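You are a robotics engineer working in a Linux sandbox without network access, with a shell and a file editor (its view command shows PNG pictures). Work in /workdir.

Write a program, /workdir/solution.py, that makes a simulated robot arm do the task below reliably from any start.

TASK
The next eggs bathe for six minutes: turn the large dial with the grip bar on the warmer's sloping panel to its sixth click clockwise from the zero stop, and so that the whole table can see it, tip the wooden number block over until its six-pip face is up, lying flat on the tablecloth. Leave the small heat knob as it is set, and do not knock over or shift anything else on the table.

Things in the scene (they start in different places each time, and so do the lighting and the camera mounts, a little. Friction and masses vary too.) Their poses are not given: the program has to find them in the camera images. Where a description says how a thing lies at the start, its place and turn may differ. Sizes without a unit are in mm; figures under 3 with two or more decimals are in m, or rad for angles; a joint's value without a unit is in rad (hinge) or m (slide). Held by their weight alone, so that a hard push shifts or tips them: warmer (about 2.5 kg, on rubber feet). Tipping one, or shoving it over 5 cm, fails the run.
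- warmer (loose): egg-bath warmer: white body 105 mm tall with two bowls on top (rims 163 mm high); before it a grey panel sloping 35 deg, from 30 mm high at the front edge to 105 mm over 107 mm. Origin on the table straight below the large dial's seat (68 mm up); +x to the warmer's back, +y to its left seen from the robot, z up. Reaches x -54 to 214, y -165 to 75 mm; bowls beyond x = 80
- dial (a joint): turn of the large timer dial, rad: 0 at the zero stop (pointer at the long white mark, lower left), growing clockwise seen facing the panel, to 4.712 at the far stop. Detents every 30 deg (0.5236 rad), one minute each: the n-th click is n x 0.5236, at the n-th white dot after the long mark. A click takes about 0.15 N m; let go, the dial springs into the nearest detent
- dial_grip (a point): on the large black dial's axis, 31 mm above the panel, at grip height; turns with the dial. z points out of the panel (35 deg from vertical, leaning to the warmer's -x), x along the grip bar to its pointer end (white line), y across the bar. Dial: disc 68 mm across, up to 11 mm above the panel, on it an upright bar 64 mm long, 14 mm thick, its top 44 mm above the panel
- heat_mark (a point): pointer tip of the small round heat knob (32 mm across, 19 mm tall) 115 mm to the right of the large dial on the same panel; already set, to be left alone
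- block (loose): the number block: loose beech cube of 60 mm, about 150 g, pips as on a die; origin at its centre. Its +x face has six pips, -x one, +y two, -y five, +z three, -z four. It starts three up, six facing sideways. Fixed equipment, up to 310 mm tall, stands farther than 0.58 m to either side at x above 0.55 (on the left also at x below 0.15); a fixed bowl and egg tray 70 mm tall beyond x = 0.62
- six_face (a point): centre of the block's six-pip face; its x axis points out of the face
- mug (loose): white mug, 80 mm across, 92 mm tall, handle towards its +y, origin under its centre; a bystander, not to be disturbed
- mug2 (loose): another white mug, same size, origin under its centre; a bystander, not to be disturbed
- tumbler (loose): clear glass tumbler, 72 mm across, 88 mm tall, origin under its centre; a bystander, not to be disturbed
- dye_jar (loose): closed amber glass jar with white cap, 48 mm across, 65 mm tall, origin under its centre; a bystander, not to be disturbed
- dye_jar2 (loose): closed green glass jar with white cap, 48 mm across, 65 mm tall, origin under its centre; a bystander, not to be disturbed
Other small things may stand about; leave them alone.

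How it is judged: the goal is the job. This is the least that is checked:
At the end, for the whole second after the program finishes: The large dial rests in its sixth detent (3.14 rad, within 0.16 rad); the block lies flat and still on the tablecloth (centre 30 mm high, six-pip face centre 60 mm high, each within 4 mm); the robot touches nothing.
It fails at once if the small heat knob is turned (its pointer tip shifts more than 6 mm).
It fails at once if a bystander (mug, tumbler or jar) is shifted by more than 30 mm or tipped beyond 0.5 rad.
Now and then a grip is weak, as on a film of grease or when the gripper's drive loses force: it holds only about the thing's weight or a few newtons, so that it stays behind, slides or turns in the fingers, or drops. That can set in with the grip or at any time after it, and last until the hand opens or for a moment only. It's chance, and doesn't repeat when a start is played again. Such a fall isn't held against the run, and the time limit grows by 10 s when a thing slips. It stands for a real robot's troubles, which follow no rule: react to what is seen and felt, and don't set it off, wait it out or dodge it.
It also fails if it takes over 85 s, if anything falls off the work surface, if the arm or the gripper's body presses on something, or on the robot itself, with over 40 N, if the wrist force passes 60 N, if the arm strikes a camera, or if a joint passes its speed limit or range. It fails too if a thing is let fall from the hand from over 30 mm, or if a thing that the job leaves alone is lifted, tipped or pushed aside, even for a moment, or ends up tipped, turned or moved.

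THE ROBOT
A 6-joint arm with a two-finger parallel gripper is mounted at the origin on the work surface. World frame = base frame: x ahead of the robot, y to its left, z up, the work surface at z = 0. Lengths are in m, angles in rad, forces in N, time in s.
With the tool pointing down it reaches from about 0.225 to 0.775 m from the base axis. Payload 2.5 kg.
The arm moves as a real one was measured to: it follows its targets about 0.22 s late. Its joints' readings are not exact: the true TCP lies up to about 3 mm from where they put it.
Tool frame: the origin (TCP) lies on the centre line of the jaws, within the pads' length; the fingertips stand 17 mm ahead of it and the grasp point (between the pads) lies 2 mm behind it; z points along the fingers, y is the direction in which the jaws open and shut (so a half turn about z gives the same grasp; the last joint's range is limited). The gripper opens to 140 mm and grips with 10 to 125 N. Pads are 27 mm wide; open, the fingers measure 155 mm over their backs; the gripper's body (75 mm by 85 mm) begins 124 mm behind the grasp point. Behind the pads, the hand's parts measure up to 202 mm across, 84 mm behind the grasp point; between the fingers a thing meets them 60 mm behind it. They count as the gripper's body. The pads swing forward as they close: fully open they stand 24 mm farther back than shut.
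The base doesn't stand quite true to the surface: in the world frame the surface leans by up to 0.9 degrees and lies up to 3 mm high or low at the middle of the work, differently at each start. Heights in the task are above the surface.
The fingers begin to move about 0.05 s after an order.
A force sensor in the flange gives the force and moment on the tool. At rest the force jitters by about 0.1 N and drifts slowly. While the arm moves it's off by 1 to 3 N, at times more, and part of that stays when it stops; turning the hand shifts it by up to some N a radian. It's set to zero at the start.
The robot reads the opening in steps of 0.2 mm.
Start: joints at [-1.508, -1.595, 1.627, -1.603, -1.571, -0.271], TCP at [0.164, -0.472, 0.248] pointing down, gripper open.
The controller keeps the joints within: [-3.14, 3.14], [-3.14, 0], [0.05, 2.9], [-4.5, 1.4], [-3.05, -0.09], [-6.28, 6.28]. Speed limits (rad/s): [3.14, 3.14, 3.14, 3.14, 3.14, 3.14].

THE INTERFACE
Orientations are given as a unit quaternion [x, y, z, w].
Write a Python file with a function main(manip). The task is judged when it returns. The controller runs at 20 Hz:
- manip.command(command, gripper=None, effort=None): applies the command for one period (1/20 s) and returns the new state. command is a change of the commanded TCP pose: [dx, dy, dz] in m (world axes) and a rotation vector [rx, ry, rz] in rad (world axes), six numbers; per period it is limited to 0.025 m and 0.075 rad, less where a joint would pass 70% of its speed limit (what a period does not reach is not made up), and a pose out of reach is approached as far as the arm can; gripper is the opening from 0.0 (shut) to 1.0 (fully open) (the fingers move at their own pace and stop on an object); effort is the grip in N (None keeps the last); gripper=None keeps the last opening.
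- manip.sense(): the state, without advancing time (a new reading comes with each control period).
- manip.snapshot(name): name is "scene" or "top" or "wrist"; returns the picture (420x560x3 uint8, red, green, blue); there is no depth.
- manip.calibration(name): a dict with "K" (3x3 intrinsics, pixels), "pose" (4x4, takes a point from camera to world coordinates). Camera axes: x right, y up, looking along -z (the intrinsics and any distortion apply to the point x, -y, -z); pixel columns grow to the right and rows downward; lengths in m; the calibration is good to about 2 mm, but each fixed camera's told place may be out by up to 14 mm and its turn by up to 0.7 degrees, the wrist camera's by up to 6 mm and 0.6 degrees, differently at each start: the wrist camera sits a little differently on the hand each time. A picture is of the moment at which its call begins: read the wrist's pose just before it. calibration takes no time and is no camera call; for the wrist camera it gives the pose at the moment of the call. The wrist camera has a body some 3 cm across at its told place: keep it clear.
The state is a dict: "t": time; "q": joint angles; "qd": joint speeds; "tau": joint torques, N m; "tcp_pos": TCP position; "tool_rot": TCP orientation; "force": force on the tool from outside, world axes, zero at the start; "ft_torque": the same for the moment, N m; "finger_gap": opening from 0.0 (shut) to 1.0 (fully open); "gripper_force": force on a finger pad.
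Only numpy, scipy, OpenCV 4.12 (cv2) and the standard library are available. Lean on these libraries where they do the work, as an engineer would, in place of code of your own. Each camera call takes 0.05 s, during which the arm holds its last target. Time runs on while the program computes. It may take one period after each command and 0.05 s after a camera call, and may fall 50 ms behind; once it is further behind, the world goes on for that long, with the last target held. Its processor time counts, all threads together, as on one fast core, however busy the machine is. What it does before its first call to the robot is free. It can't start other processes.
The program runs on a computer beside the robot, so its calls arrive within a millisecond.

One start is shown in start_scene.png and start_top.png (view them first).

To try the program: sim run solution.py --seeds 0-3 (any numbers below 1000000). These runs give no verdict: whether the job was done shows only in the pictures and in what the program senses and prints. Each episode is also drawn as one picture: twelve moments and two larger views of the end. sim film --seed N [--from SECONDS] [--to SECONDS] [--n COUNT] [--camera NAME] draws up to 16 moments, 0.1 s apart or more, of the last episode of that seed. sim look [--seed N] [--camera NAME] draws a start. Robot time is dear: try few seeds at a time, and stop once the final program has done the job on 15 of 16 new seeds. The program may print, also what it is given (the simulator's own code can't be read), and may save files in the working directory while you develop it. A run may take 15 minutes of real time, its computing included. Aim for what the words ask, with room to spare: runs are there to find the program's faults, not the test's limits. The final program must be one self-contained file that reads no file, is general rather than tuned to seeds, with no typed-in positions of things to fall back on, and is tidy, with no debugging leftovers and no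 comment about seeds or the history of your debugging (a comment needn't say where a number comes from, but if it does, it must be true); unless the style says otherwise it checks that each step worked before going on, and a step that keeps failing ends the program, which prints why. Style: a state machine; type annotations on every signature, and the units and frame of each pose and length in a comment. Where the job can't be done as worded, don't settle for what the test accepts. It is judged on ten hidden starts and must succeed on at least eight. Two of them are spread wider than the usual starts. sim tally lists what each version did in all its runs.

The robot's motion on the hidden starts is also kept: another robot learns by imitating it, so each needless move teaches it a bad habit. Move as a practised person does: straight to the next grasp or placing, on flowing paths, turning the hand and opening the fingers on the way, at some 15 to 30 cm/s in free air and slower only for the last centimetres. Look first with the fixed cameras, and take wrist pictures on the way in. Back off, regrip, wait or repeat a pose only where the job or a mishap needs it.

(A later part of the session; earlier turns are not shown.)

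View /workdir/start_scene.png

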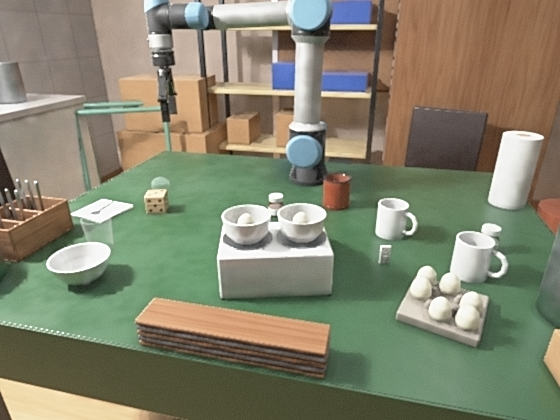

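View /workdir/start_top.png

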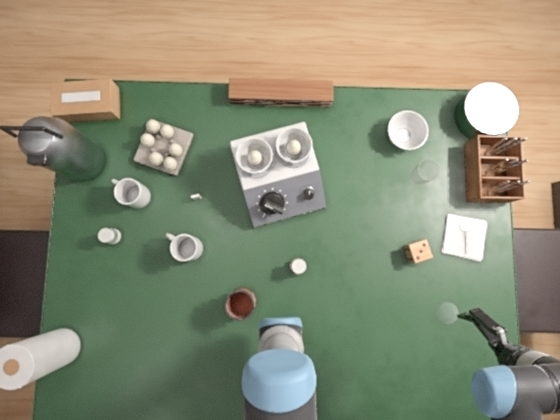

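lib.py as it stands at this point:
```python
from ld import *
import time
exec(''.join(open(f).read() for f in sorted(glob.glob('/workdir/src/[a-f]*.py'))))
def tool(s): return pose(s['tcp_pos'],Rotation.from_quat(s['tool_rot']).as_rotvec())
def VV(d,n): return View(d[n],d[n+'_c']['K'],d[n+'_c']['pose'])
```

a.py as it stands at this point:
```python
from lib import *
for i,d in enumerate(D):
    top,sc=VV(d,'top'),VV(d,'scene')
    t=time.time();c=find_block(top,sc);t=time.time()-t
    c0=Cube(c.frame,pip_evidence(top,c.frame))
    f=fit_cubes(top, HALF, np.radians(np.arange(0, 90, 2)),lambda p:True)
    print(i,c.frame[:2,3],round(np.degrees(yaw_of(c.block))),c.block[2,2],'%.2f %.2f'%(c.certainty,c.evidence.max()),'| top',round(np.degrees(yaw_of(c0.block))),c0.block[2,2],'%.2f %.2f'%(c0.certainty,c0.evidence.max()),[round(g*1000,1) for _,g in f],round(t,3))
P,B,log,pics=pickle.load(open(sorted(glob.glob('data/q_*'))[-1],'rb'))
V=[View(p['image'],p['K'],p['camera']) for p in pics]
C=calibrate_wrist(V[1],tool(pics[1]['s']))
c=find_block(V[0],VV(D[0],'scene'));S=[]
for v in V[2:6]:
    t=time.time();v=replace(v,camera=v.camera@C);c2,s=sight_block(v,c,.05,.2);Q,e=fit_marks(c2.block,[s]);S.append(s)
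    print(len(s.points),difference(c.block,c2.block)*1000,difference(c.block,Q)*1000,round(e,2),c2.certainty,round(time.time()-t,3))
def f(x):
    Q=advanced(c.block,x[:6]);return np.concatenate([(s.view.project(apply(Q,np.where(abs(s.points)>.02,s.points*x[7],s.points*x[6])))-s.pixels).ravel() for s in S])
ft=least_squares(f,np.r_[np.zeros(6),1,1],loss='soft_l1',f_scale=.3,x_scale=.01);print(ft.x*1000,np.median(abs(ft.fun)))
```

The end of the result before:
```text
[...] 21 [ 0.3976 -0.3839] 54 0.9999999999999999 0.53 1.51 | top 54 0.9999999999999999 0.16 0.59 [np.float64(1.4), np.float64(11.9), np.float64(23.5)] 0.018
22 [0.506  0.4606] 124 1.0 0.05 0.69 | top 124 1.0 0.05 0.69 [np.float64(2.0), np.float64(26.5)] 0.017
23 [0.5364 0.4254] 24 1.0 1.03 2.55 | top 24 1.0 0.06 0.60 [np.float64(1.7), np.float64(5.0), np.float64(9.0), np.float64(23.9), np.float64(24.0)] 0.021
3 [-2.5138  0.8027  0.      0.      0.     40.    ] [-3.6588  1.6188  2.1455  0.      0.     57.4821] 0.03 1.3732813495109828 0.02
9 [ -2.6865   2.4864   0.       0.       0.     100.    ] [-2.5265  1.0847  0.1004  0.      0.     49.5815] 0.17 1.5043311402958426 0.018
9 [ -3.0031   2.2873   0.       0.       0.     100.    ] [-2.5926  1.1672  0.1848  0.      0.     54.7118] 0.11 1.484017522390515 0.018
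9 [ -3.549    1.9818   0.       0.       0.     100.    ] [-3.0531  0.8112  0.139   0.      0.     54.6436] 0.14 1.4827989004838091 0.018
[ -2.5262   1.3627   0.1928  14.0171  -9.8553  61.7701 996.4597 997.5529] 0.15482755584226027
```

```bash
cd /workdir; python3 - <<'E'
s=open('src/e_arm.py').read()
s+='''
TURN_RATE = 1.35   # of the hand, rad/s
JOINT_RATE = 1.9   # rad/s; the controller would cut commands short above 2.2
BLEND_PERIODS = 7
FULL_OPENING = 0.14


class Arm:
    """Leads the hand along straight legs; a moving average rounds their corners and ends."""

    def __init__(self, manip: Any) -> None:
        self.manip = manip
        self.state = manip.sense()
        self.home = self.lead = self.sent = self.tool  # tool poses, world
        self.trail = deque([self.lead] * BLEND_PERIODS, BLEND_PERIODS)
        self.opening = FULL_OPENING
        self.effort = 20.0
        self.wrist_error = np.eye(4)  # true wrist camera pose in the frame of the told one
        # The force sensor has an offset that turns with the hand; it is fitted while the hand is free.
        self.free = True
        self.offset_normal = 0.1 * np.eye(3)
        self.offset_moment = np.zeros(3)

    @property
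    def tool(self) -> Array:
        """Measured tool pose, world."""
        return pose(self.state["tcp_pos"], Rotation.from_quat(self.state["tool_rot"]).as_rotvec())

    @property
    def gap(self) -> float:
        """Measured opening between the pads (m)."""
        return self.state["finger_gap"] * FULL_OPENING

    @property
    def force(self) -> Array:
        """Outside force on the tool (N, world axes), less the sensor's turning offset."""
        offset = np.linalg.solve(self.offset_normal, self.offset_moment)
        return self.state["force"] - (self.tool - self.home)[:3, :3] @ offset

    def look(self, name: str) -> View:
        """Take a picture with the named camera."""
        told = self.manip.calibration(name)
        camera = np.array(told["pose"]) @ (self.wrist_error if name == "wrist" else np.eye(4))
        return View(self.manip.snapshot(name), np.array(told["K"]), camera)

    def step(self) -> None:
        """Run one control period."""
        self.trail.append(self.lead)
        target = np.mean(self.trail, axis=0)
        left, _, right = np.linalg.svd(target[:3, :3])
        target[:3, :3] = left @ right
        change = difference(self.sent, target)
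        change /= max(1.0, np.linalg.norm(change[:3]) / 0.024, np.linalg.norm(change[3:]) / 0.074)
        self.state = self.manip.command(change, self.opening / FULL_OPENING, self.effort)
        self.sent = advanced(self.sent, change)
        if self.free:
            turned = (self.tool - self.home)[:3, :3]
            self.offset_normal += turned.T @ turned
            self.offset_moment += turned.T @ self.state["force"]

    def toward(self, goal: Array, speed: float) -> bool:
        """Lead the hand toward a pose for one period at a speed (m/s); True once the lead is there."""
        change = difference(self.lead, goal)
        periods = max(np.linalg.norm(change[:3]) / speed, np.linalg.norm(change[3:]) / TURN_RATE, PERIOD) / PERIOD
        joints, _ = solve_arm(np.array([self.lead, advanced(self.lead, change / periods)]))
        if np.isnan(joints).any():
            raise StepFailed("the hand's path leaves the arm's reach")
        swing = np.abs(np.diff(np.unwrap(joints, axis=0), axis=0)).max()
        periods = np.ceil(periods * max(1.0, swing / (JOINT_RATE * PERIOD)) - 1e-6)
        self.lead = advanced(self.lead, change / periods)
        self.step()
        return periods <= 1

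    def travel(self, goal: Array, speed: float) -> Iterator[None]:
        """Lead the hand to a pose at a speed (m/s), yielding after each period."""
        arrived = False
        while not arrived:
            arrived = self.toward(goal, speed)
            yield

    def settle(self, distance: float, angle: float) -> Iterator[None]:
        """Wait until the hand is within a distance (m) and angle of the lead, yielding each period."""
        for _ in range(40):
            error = difference(self.tool, self.lead)
            if np.linalg.norm(error[:3]) < distance and np.linalg.norm(error[3:]) < angle:
                return
            self.step()
            yield
        raise StepFailed("the hand did not reach its target")

    def halt(self) -> None:
        """Drop what is left of the motion and stay at the measured pose."""
        self.lead = self.tool
        self.trail.extend([self.lead] * BLEND_PERIODS)

    def grip(self, effort: float) -> float:
        """Close the fingers with an effort (N); returns the opening (m) they stop at."""
        self.opening, self.effort, self.free = 0.0, effort, False
        for period in range(30):
            before = self.gap
            self.step()
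            if period > 1 and abs(self.gap - before) < 0.0005:
                break
        return self.gap

    def release(self, opening: float, clear: float) -> None:
        """Open the fingers to an opening (m); returns as soon as they are a gap of clear (m) apart."""
        self.opening = opening
        for _ in range(30):
            self.step()
            if self.gap > clear:
                return
        raise StepFailed("the fingers did not open")

'''
open('src/e_arm.py','w').write(s)
E
cat > src/f_plan.py <<'E'
# ---------------------------------------------------------------- what stands on the table

CELL = 0.005
MAP_X, MAP_Y = np.arange(-0.3, 1.0, CELL), np.arange(-0.9, 0.9, CELL)  # cell centres, world
THING_HEIGHTS = (0.035, 0.068, 0.095)  # of small things, jars and mugs


def find_glass(top: View, things: Array) -> Array:
    """Centre (m, world) of the clear tumbler's rim: the most complete faint ring on open cloth."""
    grey = np.log(brightness(top.image) + 10)
    ridge = np.clip(cv2.GaussianBlur(grey, (0, 0), 0.7) - cv2.GaussianBlur(grey, (0, 0), 2.0), -0.012, 0.012)
    ridge[cv2.dilate(things, disc(1)) > 0] = -0.004
    radius = 0.0345 * top.scale(np.array([0.5, 0, 0.088]))
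    offsets = np.arange(-int(radius) - 3, int(radius) + 4)
    ring = np.maximum(1 - np.abs(np.hypot(offsets[:, None], offsets) - radius), 0).astype(np.float32)
    score = cv2.filter2D(ridge, -1, ring)
    return top.at_height(np.array(cv2.minMaxLoc(score, cv2.dilate(work_area(top), disc(30)))[3]), 0.088)


class Table:
    """Heights of the things on the table, for keeping the arm clear of them."""

    def __init__(self, top: View, panel: Array, block: Array) -> None:
        """Map the top picture, given the panel's pose and the block's centre (m, world) in it."""
        green = greenness(top.image)
        covered = (green < np.maximum(0.3 * cv2.dilate(green, disc(4)), 0.012)).astype(np.uint8)
        glass = find_glass(top, covered)
        silhouette = np.zeros_like(covered)
        cv2.fillConvexPoly(silhouette, cv2.convexHull(top.project(block + 1.2 * CORNERS).astype(np.int32)), 1)
        _, labels = cv2.connectedComponents(covered)
        own = labels == np.bincount(labels[(silhouette > 0) & (covered > 0)], minlength=1).argmax()
        covered[own & (cv2.dilate(silhouette, disc(2)) > 0)] = 0

        cells = grid(MAP_X, MAP_Y, [0]).reshape(len(MAP_X), len(MAP_Y), 3)

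        def seen(mask: Array, z: float) -> Array:
            """The cells that lie in a mask of the picture at a height z (m)."""
            return (sample(mask.astype(np.float32), top.project(cells + (0, 0, z))) > 0.5).astype(np.uint8)

        # Paper and glare on the cloth are flat: bright, and wider than any mug.
        bright = covered & (cv2.medianBlur(top.image[..., 1], 7) > 175)
        flat = cv2.dilate(cv2.morphologyEx(bright, cv2.MORPH_OPEN, disc(0.054 * top.scale(block))), disc(8))
        standing = covered & (1 - (flat & cv2.dilate(bright, disc(2))))
        base = cv2.dilate(seen(standing, 0.0) | seen(standing, 0.02), disc(1))
        heights = np.zeros(cells.shape[:2])
        for height in THING_HEIGHTS:
            heights[(base & seen(standing, height - 0.008)) > 0] = height
        heights[np.linalg.norm(cells[..., :2] - glass[:2], axis=-1) < 0.04] = THING_HEIGHTS[-1]

        x, y = cells[..., 0], cells[..., 1]
        back, left, _ = np.moveaxis(apply(PANEL @ np.linalg.inv(panel), cells), -1, 0)
        warmer = (back > -0.056) & (back < 0.216) & (left > -0.167) & (left < 0.077)
        heights[warmer] = np.where(back > 0.078, 0.165, 0.115)[warmer]
        heights[((np.abs(y) > 0.58) & (x > 0.55)) | ((y > 0.58) & (x < 0.15))] = 0.31

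        def distances(occupied: Array) -> Array:
            return CELL * (cv2.distanceTransform((~occupied).astype(np.uint8), cv2.DIST_L2, 5) - 0.5)

        self.levels = np.unique(heights)[1:]
        self.distance = np.stack([distances(heights >= level) for level in self.levels], -1)
        self.open_cloth = distances((heights > 0) | (seen(covered, 0.0) > 0))
        self.shift = np.zeros(3)  # true place of a thing less its mapped place, m, world

    def cell(self, points: Array) -> tuple[Array, Array]:
        """Map indices of world points (m)."""
        index = np.rint((np.nan_to_num(points - self.shift)[..., :2] - (MAP_X[0], MAP_Y[0])) / CELL).astype(int)
        return np.clip(index[..., 0], 0, len(MAP_X) - 1), np.clip(index[..., 1], 0, len(MAP_Y) - 1)

    def clearance(self, points: Array) -> Array:
        """Distance (m) from world points (m) to the nearest standing thing."""
        above = np.maximum(points[..., 2:] - self.shift[2] - self.levels, 0)
        return np.hypot(np.maximum(self.distance[self.cell(points)], 0), above).min(-1)

    def room(self, points: Array) -> Array:
        """Radius (m) of the bare cloth around world points (m)."""
        return self.open_cloth[self.cell(points)]


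# ---------------------------------------------------------------- planning

FREE_SPEED = 0.28
BLOCK_OPENING = 0.080
DIAL_OPENING = 0.060
GRASP_BACK = 0.006   # of the TCP from the block's centre, along the fingers
BAR_GRASP = 0.038    # of the TCP above the panel
LINE_UP = 0.05       # length of the slow last leg, along the fingers
LEAST_CLEARANCE = 0.006

# Spheres (x, y, z, radius; tool frame) that enclose the hand at BLOCK_OPENING.
PAD_SPHERES = np.c_[grid([-0.007, 0.007], [-0.044, 0.044], [0.006, -0.012, -0.03]), np.full(12, 0.008)]
LINK_SPHERES = np.array([[0, side * y, z, radius] for side in (-1, 1) for y, z, radius in (
    (0.048, -0.052, 0.017), (0.054, -0.075, 0.020), (0.050, -0.105, 0.022), (0.044, -0.135, 0.024),
    (0.020, -0.105, 0.022))])
BODY_SPHERES = np.array([[0, 0, -0.16, 0.05], [0, 0, -0.2, 0.05], [0.068, 0.024, -0.207, 0.026]])  # last: camera
HAND = np.vstack([PAD_SPHERES, LINK_SPHERES, BODY_SPHERES, [[0, 0, -0.26, 0.045]]])


def arm_clearance(table: Table, tools: Array) -> Array:
    """For each tool pose, the least distance (m) from the robot to a thing, the table or itself;
    -1 where a joint other than the last would leave its range."""
    joints, line = solve_arm(tools)
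    shoulder, knee, forearm_end, corner, wrist = line.transpose(1, 0, 2)
    hand = apply(tools, HAND[:, :3])
    links = np.stack([(knee + forearm_end) / 2, forearm_end, corner, wrist], 1)
    centres, radii = np.concatenate([hand, links], 1), np.r_[HAND[:, 3], [0.062] * 4]
    gaps = [table.clearance(centres) - radii, (centres[..., 2] - radii - 0.005)[:, len(PAD_SPHERES):]]

    bulky = slice(len(PAD_SPHERES), len(HAND) - 1)
    aside = corner - forearm_end
    for start, end, radius in ((0 * shoulder, shoulder, 0.08), (shoulder + aside, knee + aside, 0.06),
                               (knee, forearm_end, 0.045), (forearm_end, corner, 0.042)):
        axis, points = (end - start)[:, None], hand[:, bulky] - start[:, None]
        share = np.clip((points * axis).sum(-1) / (axis * axis).sum(-1), 0, 1)
        gaps.append(np.linalg.norm(points - share[..., None] * axis, axis=-1) - radius - HAND[bulky, 3])
    in_range = ((joints > JOINT_LOW + 0.06) & (joints < JOINT_HIGH - 0.06))[:, :5].all(1)
    return np.where(in_range & (np.hypot(*wrist.T[:2]) > LINKS[3] + 0.01), np.hstack(gaps).min(1), -1.0)


def crowding(clearance: Array, wanted: float) -> Array:
    """Cost (s) of having less than the wanted clearance (m); infinite below the least allowed."""
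    return np.where(clearance < LEAST_CLEARANCE, np.inf, 3 * np.maximum(1 - clearance / wanted, 0) ** 2)


def trace(waypoints: list[Array]) -> tuple[Array, float]:
    """Tool poses along the straight legs between waypoints, and the time (s) they take."""
    poses, duration = [waypoints[0]], 0.0
    for start, end in zip(waypoints, waypoints[1:]):
        change = difference(start, end)
        time = max(np.linalg.norm(change[:3]) / FREE_SPEED, np.linalg.norm(change[3:]) / TURN_RATE)
        count = int(time / 0.09) + 1
        poses += [advanced(start, change * (i + 1) / count) for i in range(count)]
        duration += time
    return np.array(poses), duration


def joints_follow(tools: Array, roll: float) -> bool:
    """Whether the joints stay in range along tool poses, with the last joint starting near roll (rad)."""
    joints, _ = solve_arm(tools)
    joints[:, 5] = np.unwrap(np.r_[roll, joints[:, 5]])[1:]
    return bool(((joints > JOINT_LOW + 0.05) & (joints < JOINT_HIGH - 0.05)).all())


def plan_route(table: Table, arm: Arm, block: Array, entry: Array, onward: list[Array]) -> tuple[float, list[Array]]:
    """Cost (s) and waypoints of a free path to the entry pose, after which the joints can follow
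    the onward poses. It keeps clear of the block's centre (m, world). The cost is infinite if none."""
    start = arm.lead
    change = difference(start, entry)
    middle = advanced(start, change / 2)
    outward = np.r_[middle[:2, 3] / np.hypot(*middle[:2, 3]), 0]
    detours = [[]] + [[moved(middle, out * outward + (0, 0, up))] for up, out in ((0.06, 0), (0.12, 0), (0.08, 0.12))]
    detours.append([moved(advanced(start, change * share), (0, 0, 0.12)) for share in (0.05, 0.95)])
    tail = trace([entry] + onward)[0]
    best = (np.inf, [])
    for vias in detours:
        tools, duration = trace([start] + vias + [entry])
        if duration > best[0] or not joints_follow(np.concatenate([tools, tail]), arm.state["q"][5]):
            continue
        to_block = np.linalg.norm(apply(tools, HAND[:, :3]) - block, axis=-1) - HAND[:, 3] - 1.5 * HALF
        clearance = np.minimum(arm_clearance(table, tools), to_block.min(1))
        # Near its ends a path need be no clearer than the ends themselves are.
        for end in (0, -1):
            near = np.linalg.norm(tools[:, :3, 3] - tools[end, :3, 3], axis=1) < 0.04
            clearance[near] += max(0.035 - clearance[end], 0)
        cost = duration + float(crowding(clearance.min() - 0.01, 0.04))
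        if cost < best[0]:
            best = (cost, vias + [entry])
    return best


def bar_grasp(panel: Array, click: float, flip: float) -> Array:
    """Tool pose, world, that holds the dial's bar at a click; flip is 0 or pi, for either way round."""
    return panel @ pose((0, 0, BAR_GRASP), (0, 0, ZERO_ANGLE - CLICK * click + flip)) @ pose(rotvec=(np.pi, 0, 0))


def plan_dial(table: Table, arm: Arm, block: Array, panel: Array, click: int) -> tuple[float, list[Array]]:
    """Which way round (0 or pi) to hold the dial's bar, and the route to it."""
    for lean in (0.0, 1.0):  # come in along the dial's axis, or from above if that is too near the base
        options = []
        for flip in (0.0, np.pi):
            grasp = bar_grasp(panel, click, flip)
            entry = moved(backed(grasp, LINE_UP + 0.07 * (1 - lean)), (0, 0, 0.06 * lean))
            turn = [bar_grasp(panel, c, flip) for c in np.linspace(click, TARGET_CLICK, 3)]
            if lean or np.hypot(*backed(entry, WRIST_TO_TCP)[:2, 3]) > LINKS[3] + 0.06:
                options.append((*plan_route(table, arm, block, entry, [backed(grasp, LINE_UP)] + turn), flip))
        cost, route, flip = min(options, key=lambda option: option[0], default=(np.inf, [], 0.0))
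        if cost < np.inf:
            return flip, route
    raise StepFailed("there is no clear path to the dial")


@dataclass
class Carry:
    """One pick and place of the block. Poses are the tool's, in the world, unless said otherwise."""
    route: list[Array]  # to the start of the way in
    grasp: Array
    place: Array
    lift: float         # m, while the hand turns
    cube: Array         # pose of the cube that all of these were planned for


def carry_options(table: Table, cube: Cube, tipping: bool) -> tuple[Array, Array, Array]:
    """Grasps, matching places and their costs (s): for tipping the six toward the top or, if not
    tipping, for moving the block to open cloth as it lies."""
    centre = cube.frame[:3, 3]
    sideways = tipping and abs(cube.six[2]) < 0.5
    headings = [np.arctan2(cube.six[1], cube.six[0])] if sideways else np.arange(4) * np.pi / 2
    # Degrees the hand leans toward the rising face, and whether the camera is then under the hand.
    holds = [(lean, under) for lean in (45, 35, 55, 25, 65, 18) for under in (0, 1) if under or lean >= 35]
    shifts = np.vstack([[0, 0]] + [r * circle(np.arange(12) * np.pi / 6) for r in (0.04, 0.08, 0.13, 0.19)])
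    spots_ = centre + np.c_[shifts, np.zeros(len(shifts))]
    moves = grid(np.arange(len(shifts)), np.radians(np.arange(-150, 181, 30)))
    index, yaws = moves[:, 0].astype(int), moves[:, 1]
    room = table.room(spots_)[index]
    cost = np.linalg.norm(shifts, axis=1)[index] / 0.15 + np.abs(yaws) / (2 * TURN_RATE)
    if tipping:
        cost += np.where((index == 0) & (yaws == 0), 0, crowding(room - 1.5 * HALF, 0.025))
    else:
        cost += crowding(room - 2 * HALF, 0.08) + np.where(index == 0, np.inf, 0)
    usable = np.isfinite(cost)
    landings = np.tile(np.eye(4), (usable.sum(), 1, 1))
    landings[:, :3, :3] = Rotation.from_euler("z", yaws[usable, None] + yaw_of(cube.frame)).as_matrix()
    landings[:, :3, 3] = spots_[index[usable]]

    grasps, places, costs = [], [], []
    for heading in headings:
        for lean, under in holds if tipping else [(0, 0)]:
            hold = backed(pose(rotvec=(0, np.pi + np.radians(lean), 0)) @ upright(0, 0, 0, np.pi * under), GRASP_BACK)
            face = upright(0, 0, 0, heading)
            grasp = cube.frame @ face @ hold
            way_in = np.array([backed(grasp, distance) for distance in (0, 0.03, 0.06, 0.1)])
            pick = crowding(arm_clearance(table, way_in).min(), 0.025) + tipping * abs(lean - 45) / 40
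            if np.isfinite(pick):
                grasps.append(np.broadcast_to(grasp, landings.shape))
                places.append(landings @ face @ pose(rotvec=(0, -np.pi / 2 * tipping, 0)) @ hold)
                costs.append(pick + cost[usable])
    if not costs:
        return np.zeros((0, 4, 4)), np.zeros((0, 4, 4)), np.zeros(0)
    return np.concatenate(grasps), np.concatenate(places), np.concatenate(costs)


def carry_legs(grasp: Array, place: Array, lift: float) -> list[Array]:
    """Tool poses from the grasp up by a lift (m), over to the place and down."""
    return [grasp, moved(grasp, (0, 0, lift)), moved(place, (0, 0, lift)), place]


def plan_carry(table: Table, arm: Arm, cube: Cube) -> Carry:
    """The quickest roomy way to tip the block or, if it is hemmed in, to move it into the open."""
    centre = cube.frame[:3, 3]
    for tipping in (True, False):
        grasps, places, costs = carry_options(table, cube, tipping)
        order = np.argsort(costs)
        for batch in np.split(order, range(150, len(order), 150)):
            if len(batch) and costs[batch[0]] > costs[order[:np.flatnonzero(order == batch[0])[0]]].min(initial=np.inf) + 1:
                costs[batch] = np.inf
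            elif len(batch):
                ways_out = np.concatenate([backed(places[batch], distance) for distance in (0, 0.05, 0.1)])
                costs[batch] += crowding(arm_clearance(table, ways_out).reshape(3, -1).min(0), 0.03)

        best_cost, best, routes = np.inf, None, {}
        for option in np.argsort(costs)[:25]:
            grasp, place = grasps[option], places[option]
            key = grasp.tobytes()
            if key not in routes:
                routes[key] = plan_route(table, arm, centre, backed(grasp, 0.12), [grasp])
            route_cost, route = routes[key]
            for lift in (0.025, 0.06, 0.11):
                cost = costs[option] + route_cost + 12 * lift
                if cost >= best_cost:
                    break
                legs = carry_legs(grasp, place, lift)
                held = trace(legs[1:3])[0]
                swept = apply(held, np.array([[0, 0, GRASP_BACK]]))[1:]
                clearance = min(arm_clearance(table, held).min(), table.clearance(swept).min() - 1.45 * HALF)
                cost += crowding(clearance, 0.02)
                whole = [arm.lead] + route + legs + [backed(place, 0.1)]
                if cost < best_cost and joints_follow(trace(whole)[0], arm.state["q"][5]):
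                    best_cost, best = cost, Carry(route, grasp, place, lift, cube.frame)
        if best:
            return best
    raise StepFailed("there is no room to get hold of the block")

E
cat >> lib.py <<'E'
class FM:
    def __init__(s,st): s.st=st
    def sense(s): return s.st
def desc(c):
    def t(T): return '(%d° az %d cam %s)'%(np.degrees(np.arccos(np.clip(-T[2,2],-1,1))),np.degrees(np.arctan2(-T[1,2],-T[0,2])),'up' if T[2,0]>0 else 'dn')
    return t(c.grasp)+t(c.place)+' shift %s lift %g vias %d'%((1000*(backed(c.place,-GRASP_BACK)-backed(c.grasp,-GRASP_BACK))[:2,3]).round(),c.lift,len(c.route)-1)
def drawmap(tb,top,cube,c=None):
    cells=grid(MAP_X,MAP_Y,[0]).reshape(len(MAP_X),len(MAP_Y),3)
    im=sample(top.image,top.project(cells)).astype(float)*.6
    cols=[(0,0,255),(0,255,255),(255,0,0),(255,0,255),(255,255,0),(90,90,90)]
    h=np.zeros_like(im);h[tb.open_cloth<0]=(255,255,255)
    for k in range(len(tb.levels)): h[tb.distance[...,k]<0]=cols[k]
    im=cv2.resize((im+.4*h).astype(np.uint8),None,fx=2,fy=2,interpolation=0)
    if c:
        for T,col in ((c.grasp,(255,255,255)),(c.place,(255,160,0))):
            for p,r in zip(apply(T,HAND[:,:3]),HAND[:,3]):
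                cv2.circle(im,(int((p[1]-MAP_Y[0])/CELL*2+1),int((p[0]-MAP_X[0])/CELL*2+1)),int(r/CELL*2),col,1)
    return im[::-1,::-1][60:340,90:630].copy()
E
cat > a.py <<'E'
from lib import *
o=[]
for i,d in enumerate(D):
    top,sc=VV(d,'top'),VV(d,'scene')
    cube=find_block(top,sc);P=find_warmer(top);t0=time.time();tb=Table(top,P,cube.frame[:3,3]);t1=time.time()
    arm=Arm(FM(d['s']));k=read_click(top,P)
    flip,route=plan_dial(tb,arm,cube.frame[:3,3],P,k);t2=time.time()
    if cube.frame[1,3]>0:
        arm.lead=backed(bar_grasp(P,6,flip),.09);arm.state=dict(d['s']);arm.state['q']=d['s']['q'].copy()
        arm.state['q'][5]=np.unwrap(solve_arm(trace([arm.home]+route+[bar_grasp(P,c,flip) for c in np.linspace(k,6,3)])[0])[0][:,5])[-1]
    t2b=time.time()
    try: c=plan_carry(tb,arm,cube)
    except StepFailed as e: c=None
    t3=time.time()
    print(i,'%.2f %.2f %.2f'%(t1-t0,t2-t1,t3-t2b),round(flip),len(route),c and desc(c),c and (1000*arm_clearance(tb,np.array([c.grasp,c.place]))).round())
    o.append(drawmap(tb,top,cube,c))
mont(o,4)
E
python3 a.py
```

View /workdir/m.png

```text
0 0.11 0.02 0.06 3 1 (44° az 100 cam up)(45° az -110 cam dn) shift [0. 0.] lift 0.025 vias 0 [37. 49.]
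1 0.10 0.01 0.05 0 1 (44° az 64 cam dn)(45° az -116 cam up) shift [0. 0.] lift 0.025 vias 0 [42. 49.]
2 0.11 0.02 0.08 0 1 (35° az 58 cam up)(55° az -122 cam dn) shift [0. 0.] lift 0.025 vias 0 [38. 28.]
3 0.11 0.02 0.09 0 1 (35° az 72 cam dn)(55° az -168 cam up) shift [0. 0.] lift 0.025 vias 0 [39. 24.]
4 0.11 0.01 0.08 0 1 (35° az 42 cam up)(54° az -138 cam dn) shift [130.   0.] lift 0.06 vias 0 [16. 41.]
5 0.08 0.01 0.05 0 1 (35° az 52 cam dn)(54° az -98 cam up) shift [0. 0.] lift 0.025 vias 1 [45. 41.]
6 0.09 0.01 0.08 0 1 (44° az 114 cam up)(45° az -96 cam dn) shift [0. 0.] lift 0.025 vias 0 [49. 48.]
7 0.08 0.01 0.08 0 1 (35° az 76 cam up)(54° az -104 cam dn) shift [-20.  35.] lift 0.025 vias 0 [25. 29.]
8 0.09 0.01 0.08 0 1 (35° az 78 cam dn)(54° az -102 cam up) shift [0. 0.] lift 0.025 vias 1 [49. 41.]
9 0.09 0.01 0.06 0 1 (35° az 134 cam up)(54° az -46 cam dn) shift [0. 0.] lift 0.025 vias 0 [31. 41.]
10 0.09 0.01 0.06 0 1 (35° az 124 cam up)(54° az -86 cam dn) shift [0. 0.] lift 0.025 vias 0 [56. 41.]
11 0.09 0.01 0.05 3 1 (24° az 56 cam dn)(65° az -94 cam up) shift [-20.  35.] lift 0.025 vias 1 [37. 21.]
12 0.09 0.01 0.08 0 1 (65° az 44 cam dn)(24° az -136 cam up) shift [-20.  35.] lift 0.025 vias 1 [10. 40.]
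13 0.09 0.02 0.05 0 1 (35° az 36 cam dn)(55° az -144 cam up) shift [0. 0.] lift 0.025 vias 0 [50. 41.]
14 0.09 0.02 0.03 3 1 (0° az -164 cam dn)(0° az -164 cam dn) shift [-35. -20.] lift 0.025 vias 1 [55. 52.]
15 0.08 0.01 0.06 3 1 (35° az 88 cam dn)(54° az -92 cam up) shift [-69.  40.] lift 0.025 vias 0 [47. 35.]
16 0.09 0.02 0.07 3 1 (45° az 144 cam up)(45° az -6 cam dn) shift [0. 0.] lift 0.025 vias 0 [49. 49.]
17 0.10 0.01 0.05 3 1 (44° az 114 cam dn)(45° az -96 cam up) shift [0. 0.] lift 0.025 vias 0 [25. 46.]
18 0.10 0.02 0.04 3 1 (35° az 88 cam dn)(54° az -92 cam up) shift [0. 0.] lift 0.025 vias 0 [33. 41.]
19 0.09 0.02 0.10 0 1 (35° az 88 cam up)(54° az -92 cam dn) shift [0. 0.] lift 0.025 vias 0 [31. 35.]
20 0.09 0.02 0.05 3 1 (0° az -146 cam dn)(0° az -146 cam dn) shift [ 69. -40.] lift 0.025 vias 1 [14. 55.]
21 0.10 0.01 0.03 3 1 (45° az 53 cam dn)(45° az -126 cam up) shift [0. 0.] lift 0.025 vias 0 [42. 49.]
22 0.09 0.02 0.04 3 1 (0° az 124 cam dn)(0° az 124 cam dn) shift [ -95. -165.] lift 0.025 vias 1 [23. 66.]
23 0.10 0.01 0.07 3 1 (0° az -156 cam dn)(0° az -156 cam dn) shift [-165.  -95.] lift 0.025 vias 1 [54. 59.]
```

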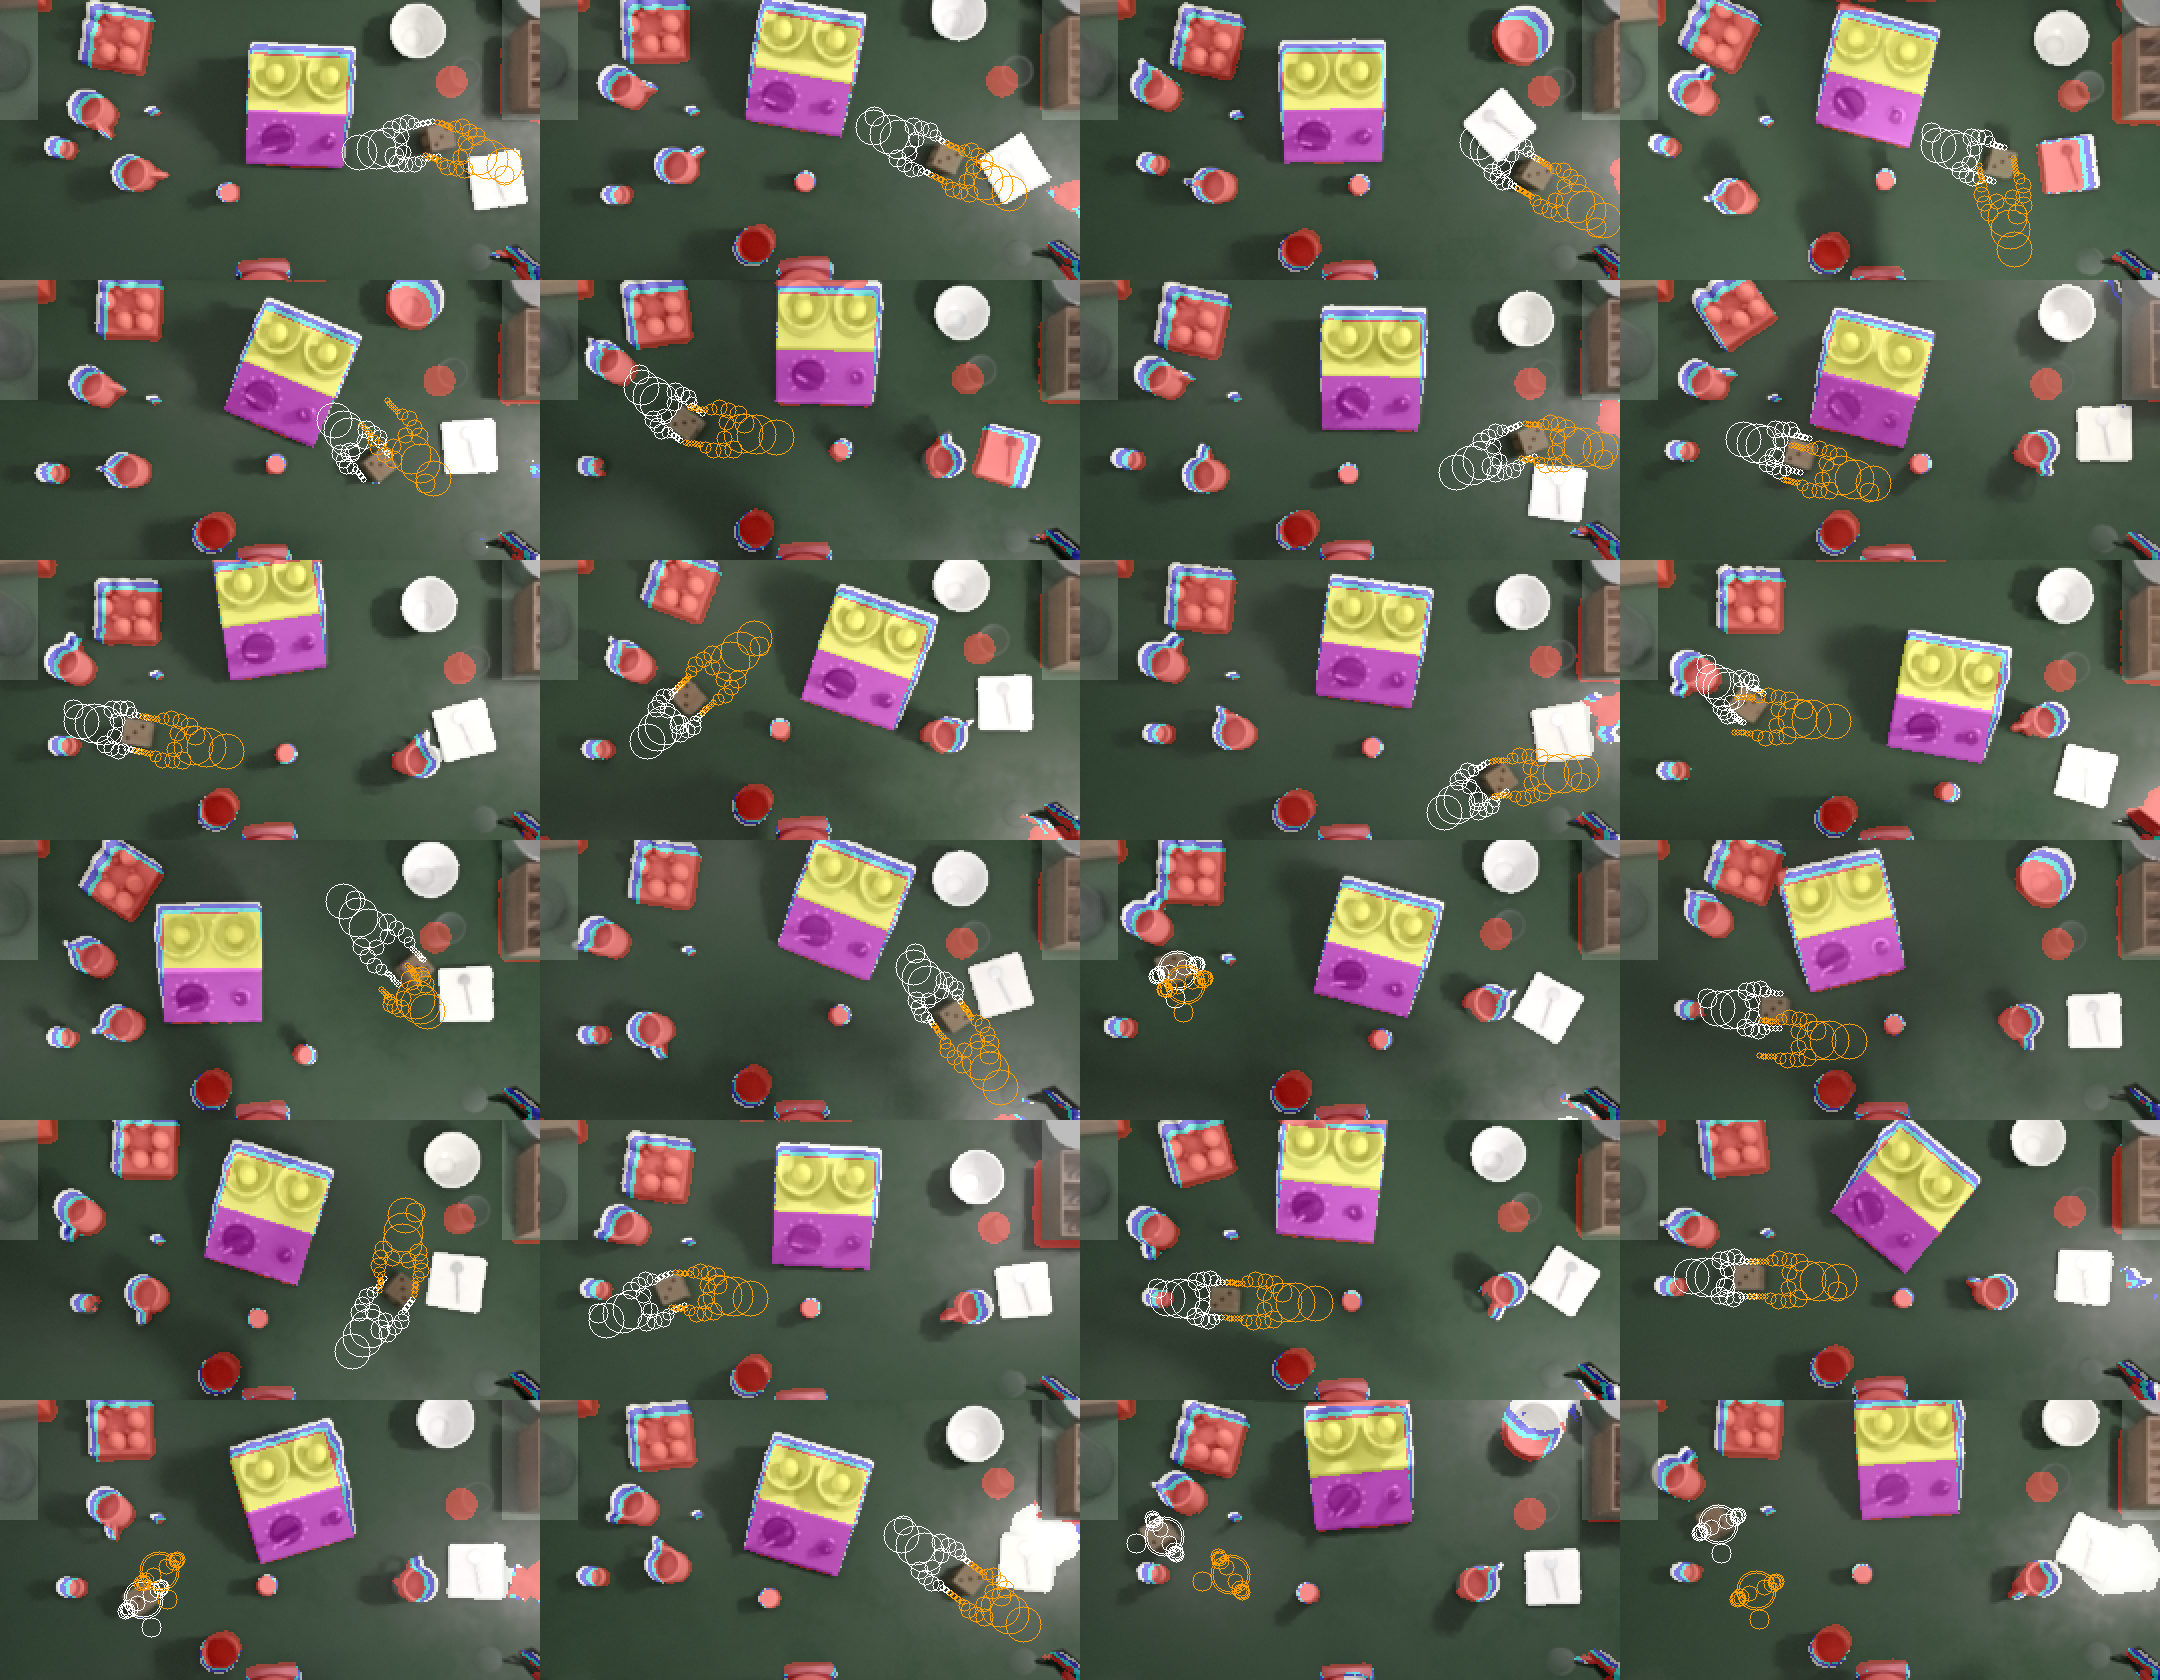

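```bash
cd /workdir; cat > b.py <<'E'
from lib import *
for i in (14,20,22,23):
    d=D[i];top,sc=VV(d,'top'),VV(d,'scene')
    cube=find_block(top,sc);P=find_warmer(top);tb=Table(top,P,cube.frame[:3,3])
    arm=Arm(FM(d['s']));k=read_click(top,P)
    flip,route=plan_dial(tb,arm,cube.frame[:3,3],P,k)
    arm.lead=backed(bar_grasp(P,6,flip),.09);arm.state=dict(d['s']);arm.state['q']=d['s']['q'].copy()
    arm.state['q'][5]=np.unwrap(solve_arm(trace([arm.home]+route+[bar_grasp(P,c,flip) for c in np.linspace(k,6,3)])[0])[0][:,5])[-1]
    print(i,arm.state['q'][5])
    for lean in (18,25,35,45,55):
      for under in (0,1):
        hold = backed(pose(rotvec=(0, np.pi + np.radians(lean), 0)) @ upright(0, 0, 0, np.pi * under), GRASP_BACK)
        g=cube.block@hold;w=np.array([backed(g,x) for x in (0,.05,.1)])
        print(lean,under,(arm_clearance(tb,w)*1000).round(),round(1000*(tb.clearance(apply(w,HAND[:,:3]))-HAND[:,3]).min()),solve_arm(w)[0][0].round(2),plan_route(tb,arm,cube.frame[:3,3],backed(g,.12),[g])[0])
E
python3 b.py
```

```text
14 3.9166140929175906
18 0 [ 1. 14. 29.] 1 [ 0.63 -0.94  1.34 -1.85 -1.86  1.94] 2.634987375905038
18 1 [ 1. 14. 21.] 1 [ 0.63 -0.94  1.34 -1.85 -1.86 -1.2 ] 2.0492531327690404
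25 0 [-1. 14. 16.] -1 [ 0.68 -0.89  1.26 -1.76 -1.97  2.01] 2.6580384586787944
25 1 [-1. 14. 16.] -1 [ 0.68 -0.89  1.26 -1.76 -1.97 -1.13] 2.0962490299056933
35 0 [ 4. 11. -1.] -1 [ 0.74 -0.8   1.15 -1.62 -2.11  2.12] 2.7108702159935936
35 1 [ 4. 11. -1.] -1 [ 0.74 -0.8   1.15 -1.62 -2.11 -1.02] 2.2499448545313037
45 0 [ 6.  0. -5.] -5 [ 0.79 -0.69  1.02 -1.44 -2.23  2.25] 3.340327934928911
45 1 [ 6.  0. -5.] -5 [ 0.79 -0.69  1.02 -1.44 -2.23 -0.9 ] 3.3224369165041985
55 0 [ 2. -7. -8.] -8 [ 0.83 -0.57  0.86 -1.22 -2.34  2.39] inf
55 1 [ 2. -7. -8.] -8 [ 0.83 -0.57  0.86 -1.22 -2.34 -0.75] inf
20 3.009594418914684
18 0 [-1.  3. 48.] -1 [ 0.66 -1.43  2.07 -2.19 -1.88  1.64] 2.139628831695929
18 1 [-1.  3. 49.] -1 [ 0.66 -1.43  2.07 -2.19 -1.88 -1.5 ] 1.6169690875968132
25 0 [ 0. -2. 36.] -2 [ 0.74 -1.38  2.04 -2.17 -2.    1.73] 2.476459410639672
25 1 [ 0. -2. 47.] -2 [ 0.74 -1.38  2.04 -2.17 -2.   -1.41] 1.6920834319566986
35 0 [-4. -1. 21.] -4 [ 0.84 -1.3   2.   -2.1  -2.16  1.87] 2.959242752970921
35 1 [-4. -1. 43.] -4 [ 0.84 -1.3   2.   -2.1  -2.16 -1.27] 1.75727375300926
45 0 [ -1.  -0. -18.] -1 [ 0.92 -1.21  1.95 -2.   -2.3   2.02] 3.805984564327307
45 1 [ -1.  -0. -18.] -1 [ 0.92 -1.21  1.95 -2.   -2.3  -1.12] 2.2211978826871097
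55 0 [ -7. -34. -60.] -8 [ 0.98 -1.11  1.88 -1.85 -2.43  2.19] inf
55 1 [ -4. -34. -60.] -8 [ 0.98 -1.11  1.88 -1.85 -2.43 -0.95] inf
22 3.5246487481757423
18 0 [-0. 11. 23.] 0 [ 0.69 -0.98  1.41 -1.97 -1.88  1.67] 2.6064835469533767
18 1 [-0. 11. 23.] 0 [ 0.69 -0.98  1.41 -1.97 -1.88 -1.47] 2.1684541113583613
25 0 [-9.  4. 15.] -9 [ 0.75 -0.94  1.38 -1.94 -2.    1.74] 2.630253921110725
25 1 [-9.  4. 15.] -9 [ 0.75 -0.94  1.38 -1.94 -2.   -1.4 ] 2.2134461025246375
35 0 [-19.  -0.   6.] -19 [ 0.81 -0.87  1.33 -1.87 -2.16  1.84] 3.3006670227667803
35 1 [-19.  -0.   6.] -19 [ 0.81 -0.87  1.33 -1.87 -2.16 -1.3 ] 2.3236200158479785
45 0 [-20.  -5.   1.] -20 [ 0.87 -0.8   1.26 -1.77 -2.32  1.96] inf
45 1 [-20.  -5.   1.] -20 [ 0.87 -0.8   1.26 -1.77 -2.32 -1.18] 2.9726970804989676
55 0 [-20.  -8.  -4.] -20 [ 0.92 -0.71  1.19 -1.61 -2.46  2.11] inf
55 1 [-20.  -8.   0.] -20 [ 0.92 -0.71  1.19 -1.61 -2.46 -1.04] 3.078532649200948
23 3.547695051004805
18 0 [38. 43. 44.] 38 [ 0.47 -0.8   1.03 -1.49 -1.56 -3.1 ] 1.7421968075683165
18 1 [38. 43. 44.] 38 [ 0.47 -0.8   1.03 -1.49 -1.56  0.05] inf
25 0 [   27.    33. -1000.] 27 [ 0.46 -0.68  0.81 -1.27 -1.55 -3.1 ] inf
25 1 [   27.    33. -1000.] 27 [ 0.46 -0.68  0.81 -1.27 -1.55  0.04] inf
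35 0 [   10. -1000. -1000.] 10 [ 0.46 -0.43  0.37 -0.9  -1.55 -3.11] inf
35 1 [   10. -1000. -1000.] 10 [ 0.46 -0.43  0.37 -0.9  -1.55  0.03] inf
45 0 [-1000. -1000. -1000.] -8 [ 0.46   nan   nan   nan -1.54 -3.11] inf
45 1 [-1000. -1000. -1000.] -8 [ 0.46   nan   nan   nan -1.54  0.03] inf
55 0 [-1000. -1000. -1000.] -22 [ 0.46   nan   nan   nan -1.54 -3.12] inf
55 1 [-1000. -1000. -1000.] -22 [ 0.46   nan   nan   nan -1.54  0.02] inf
```

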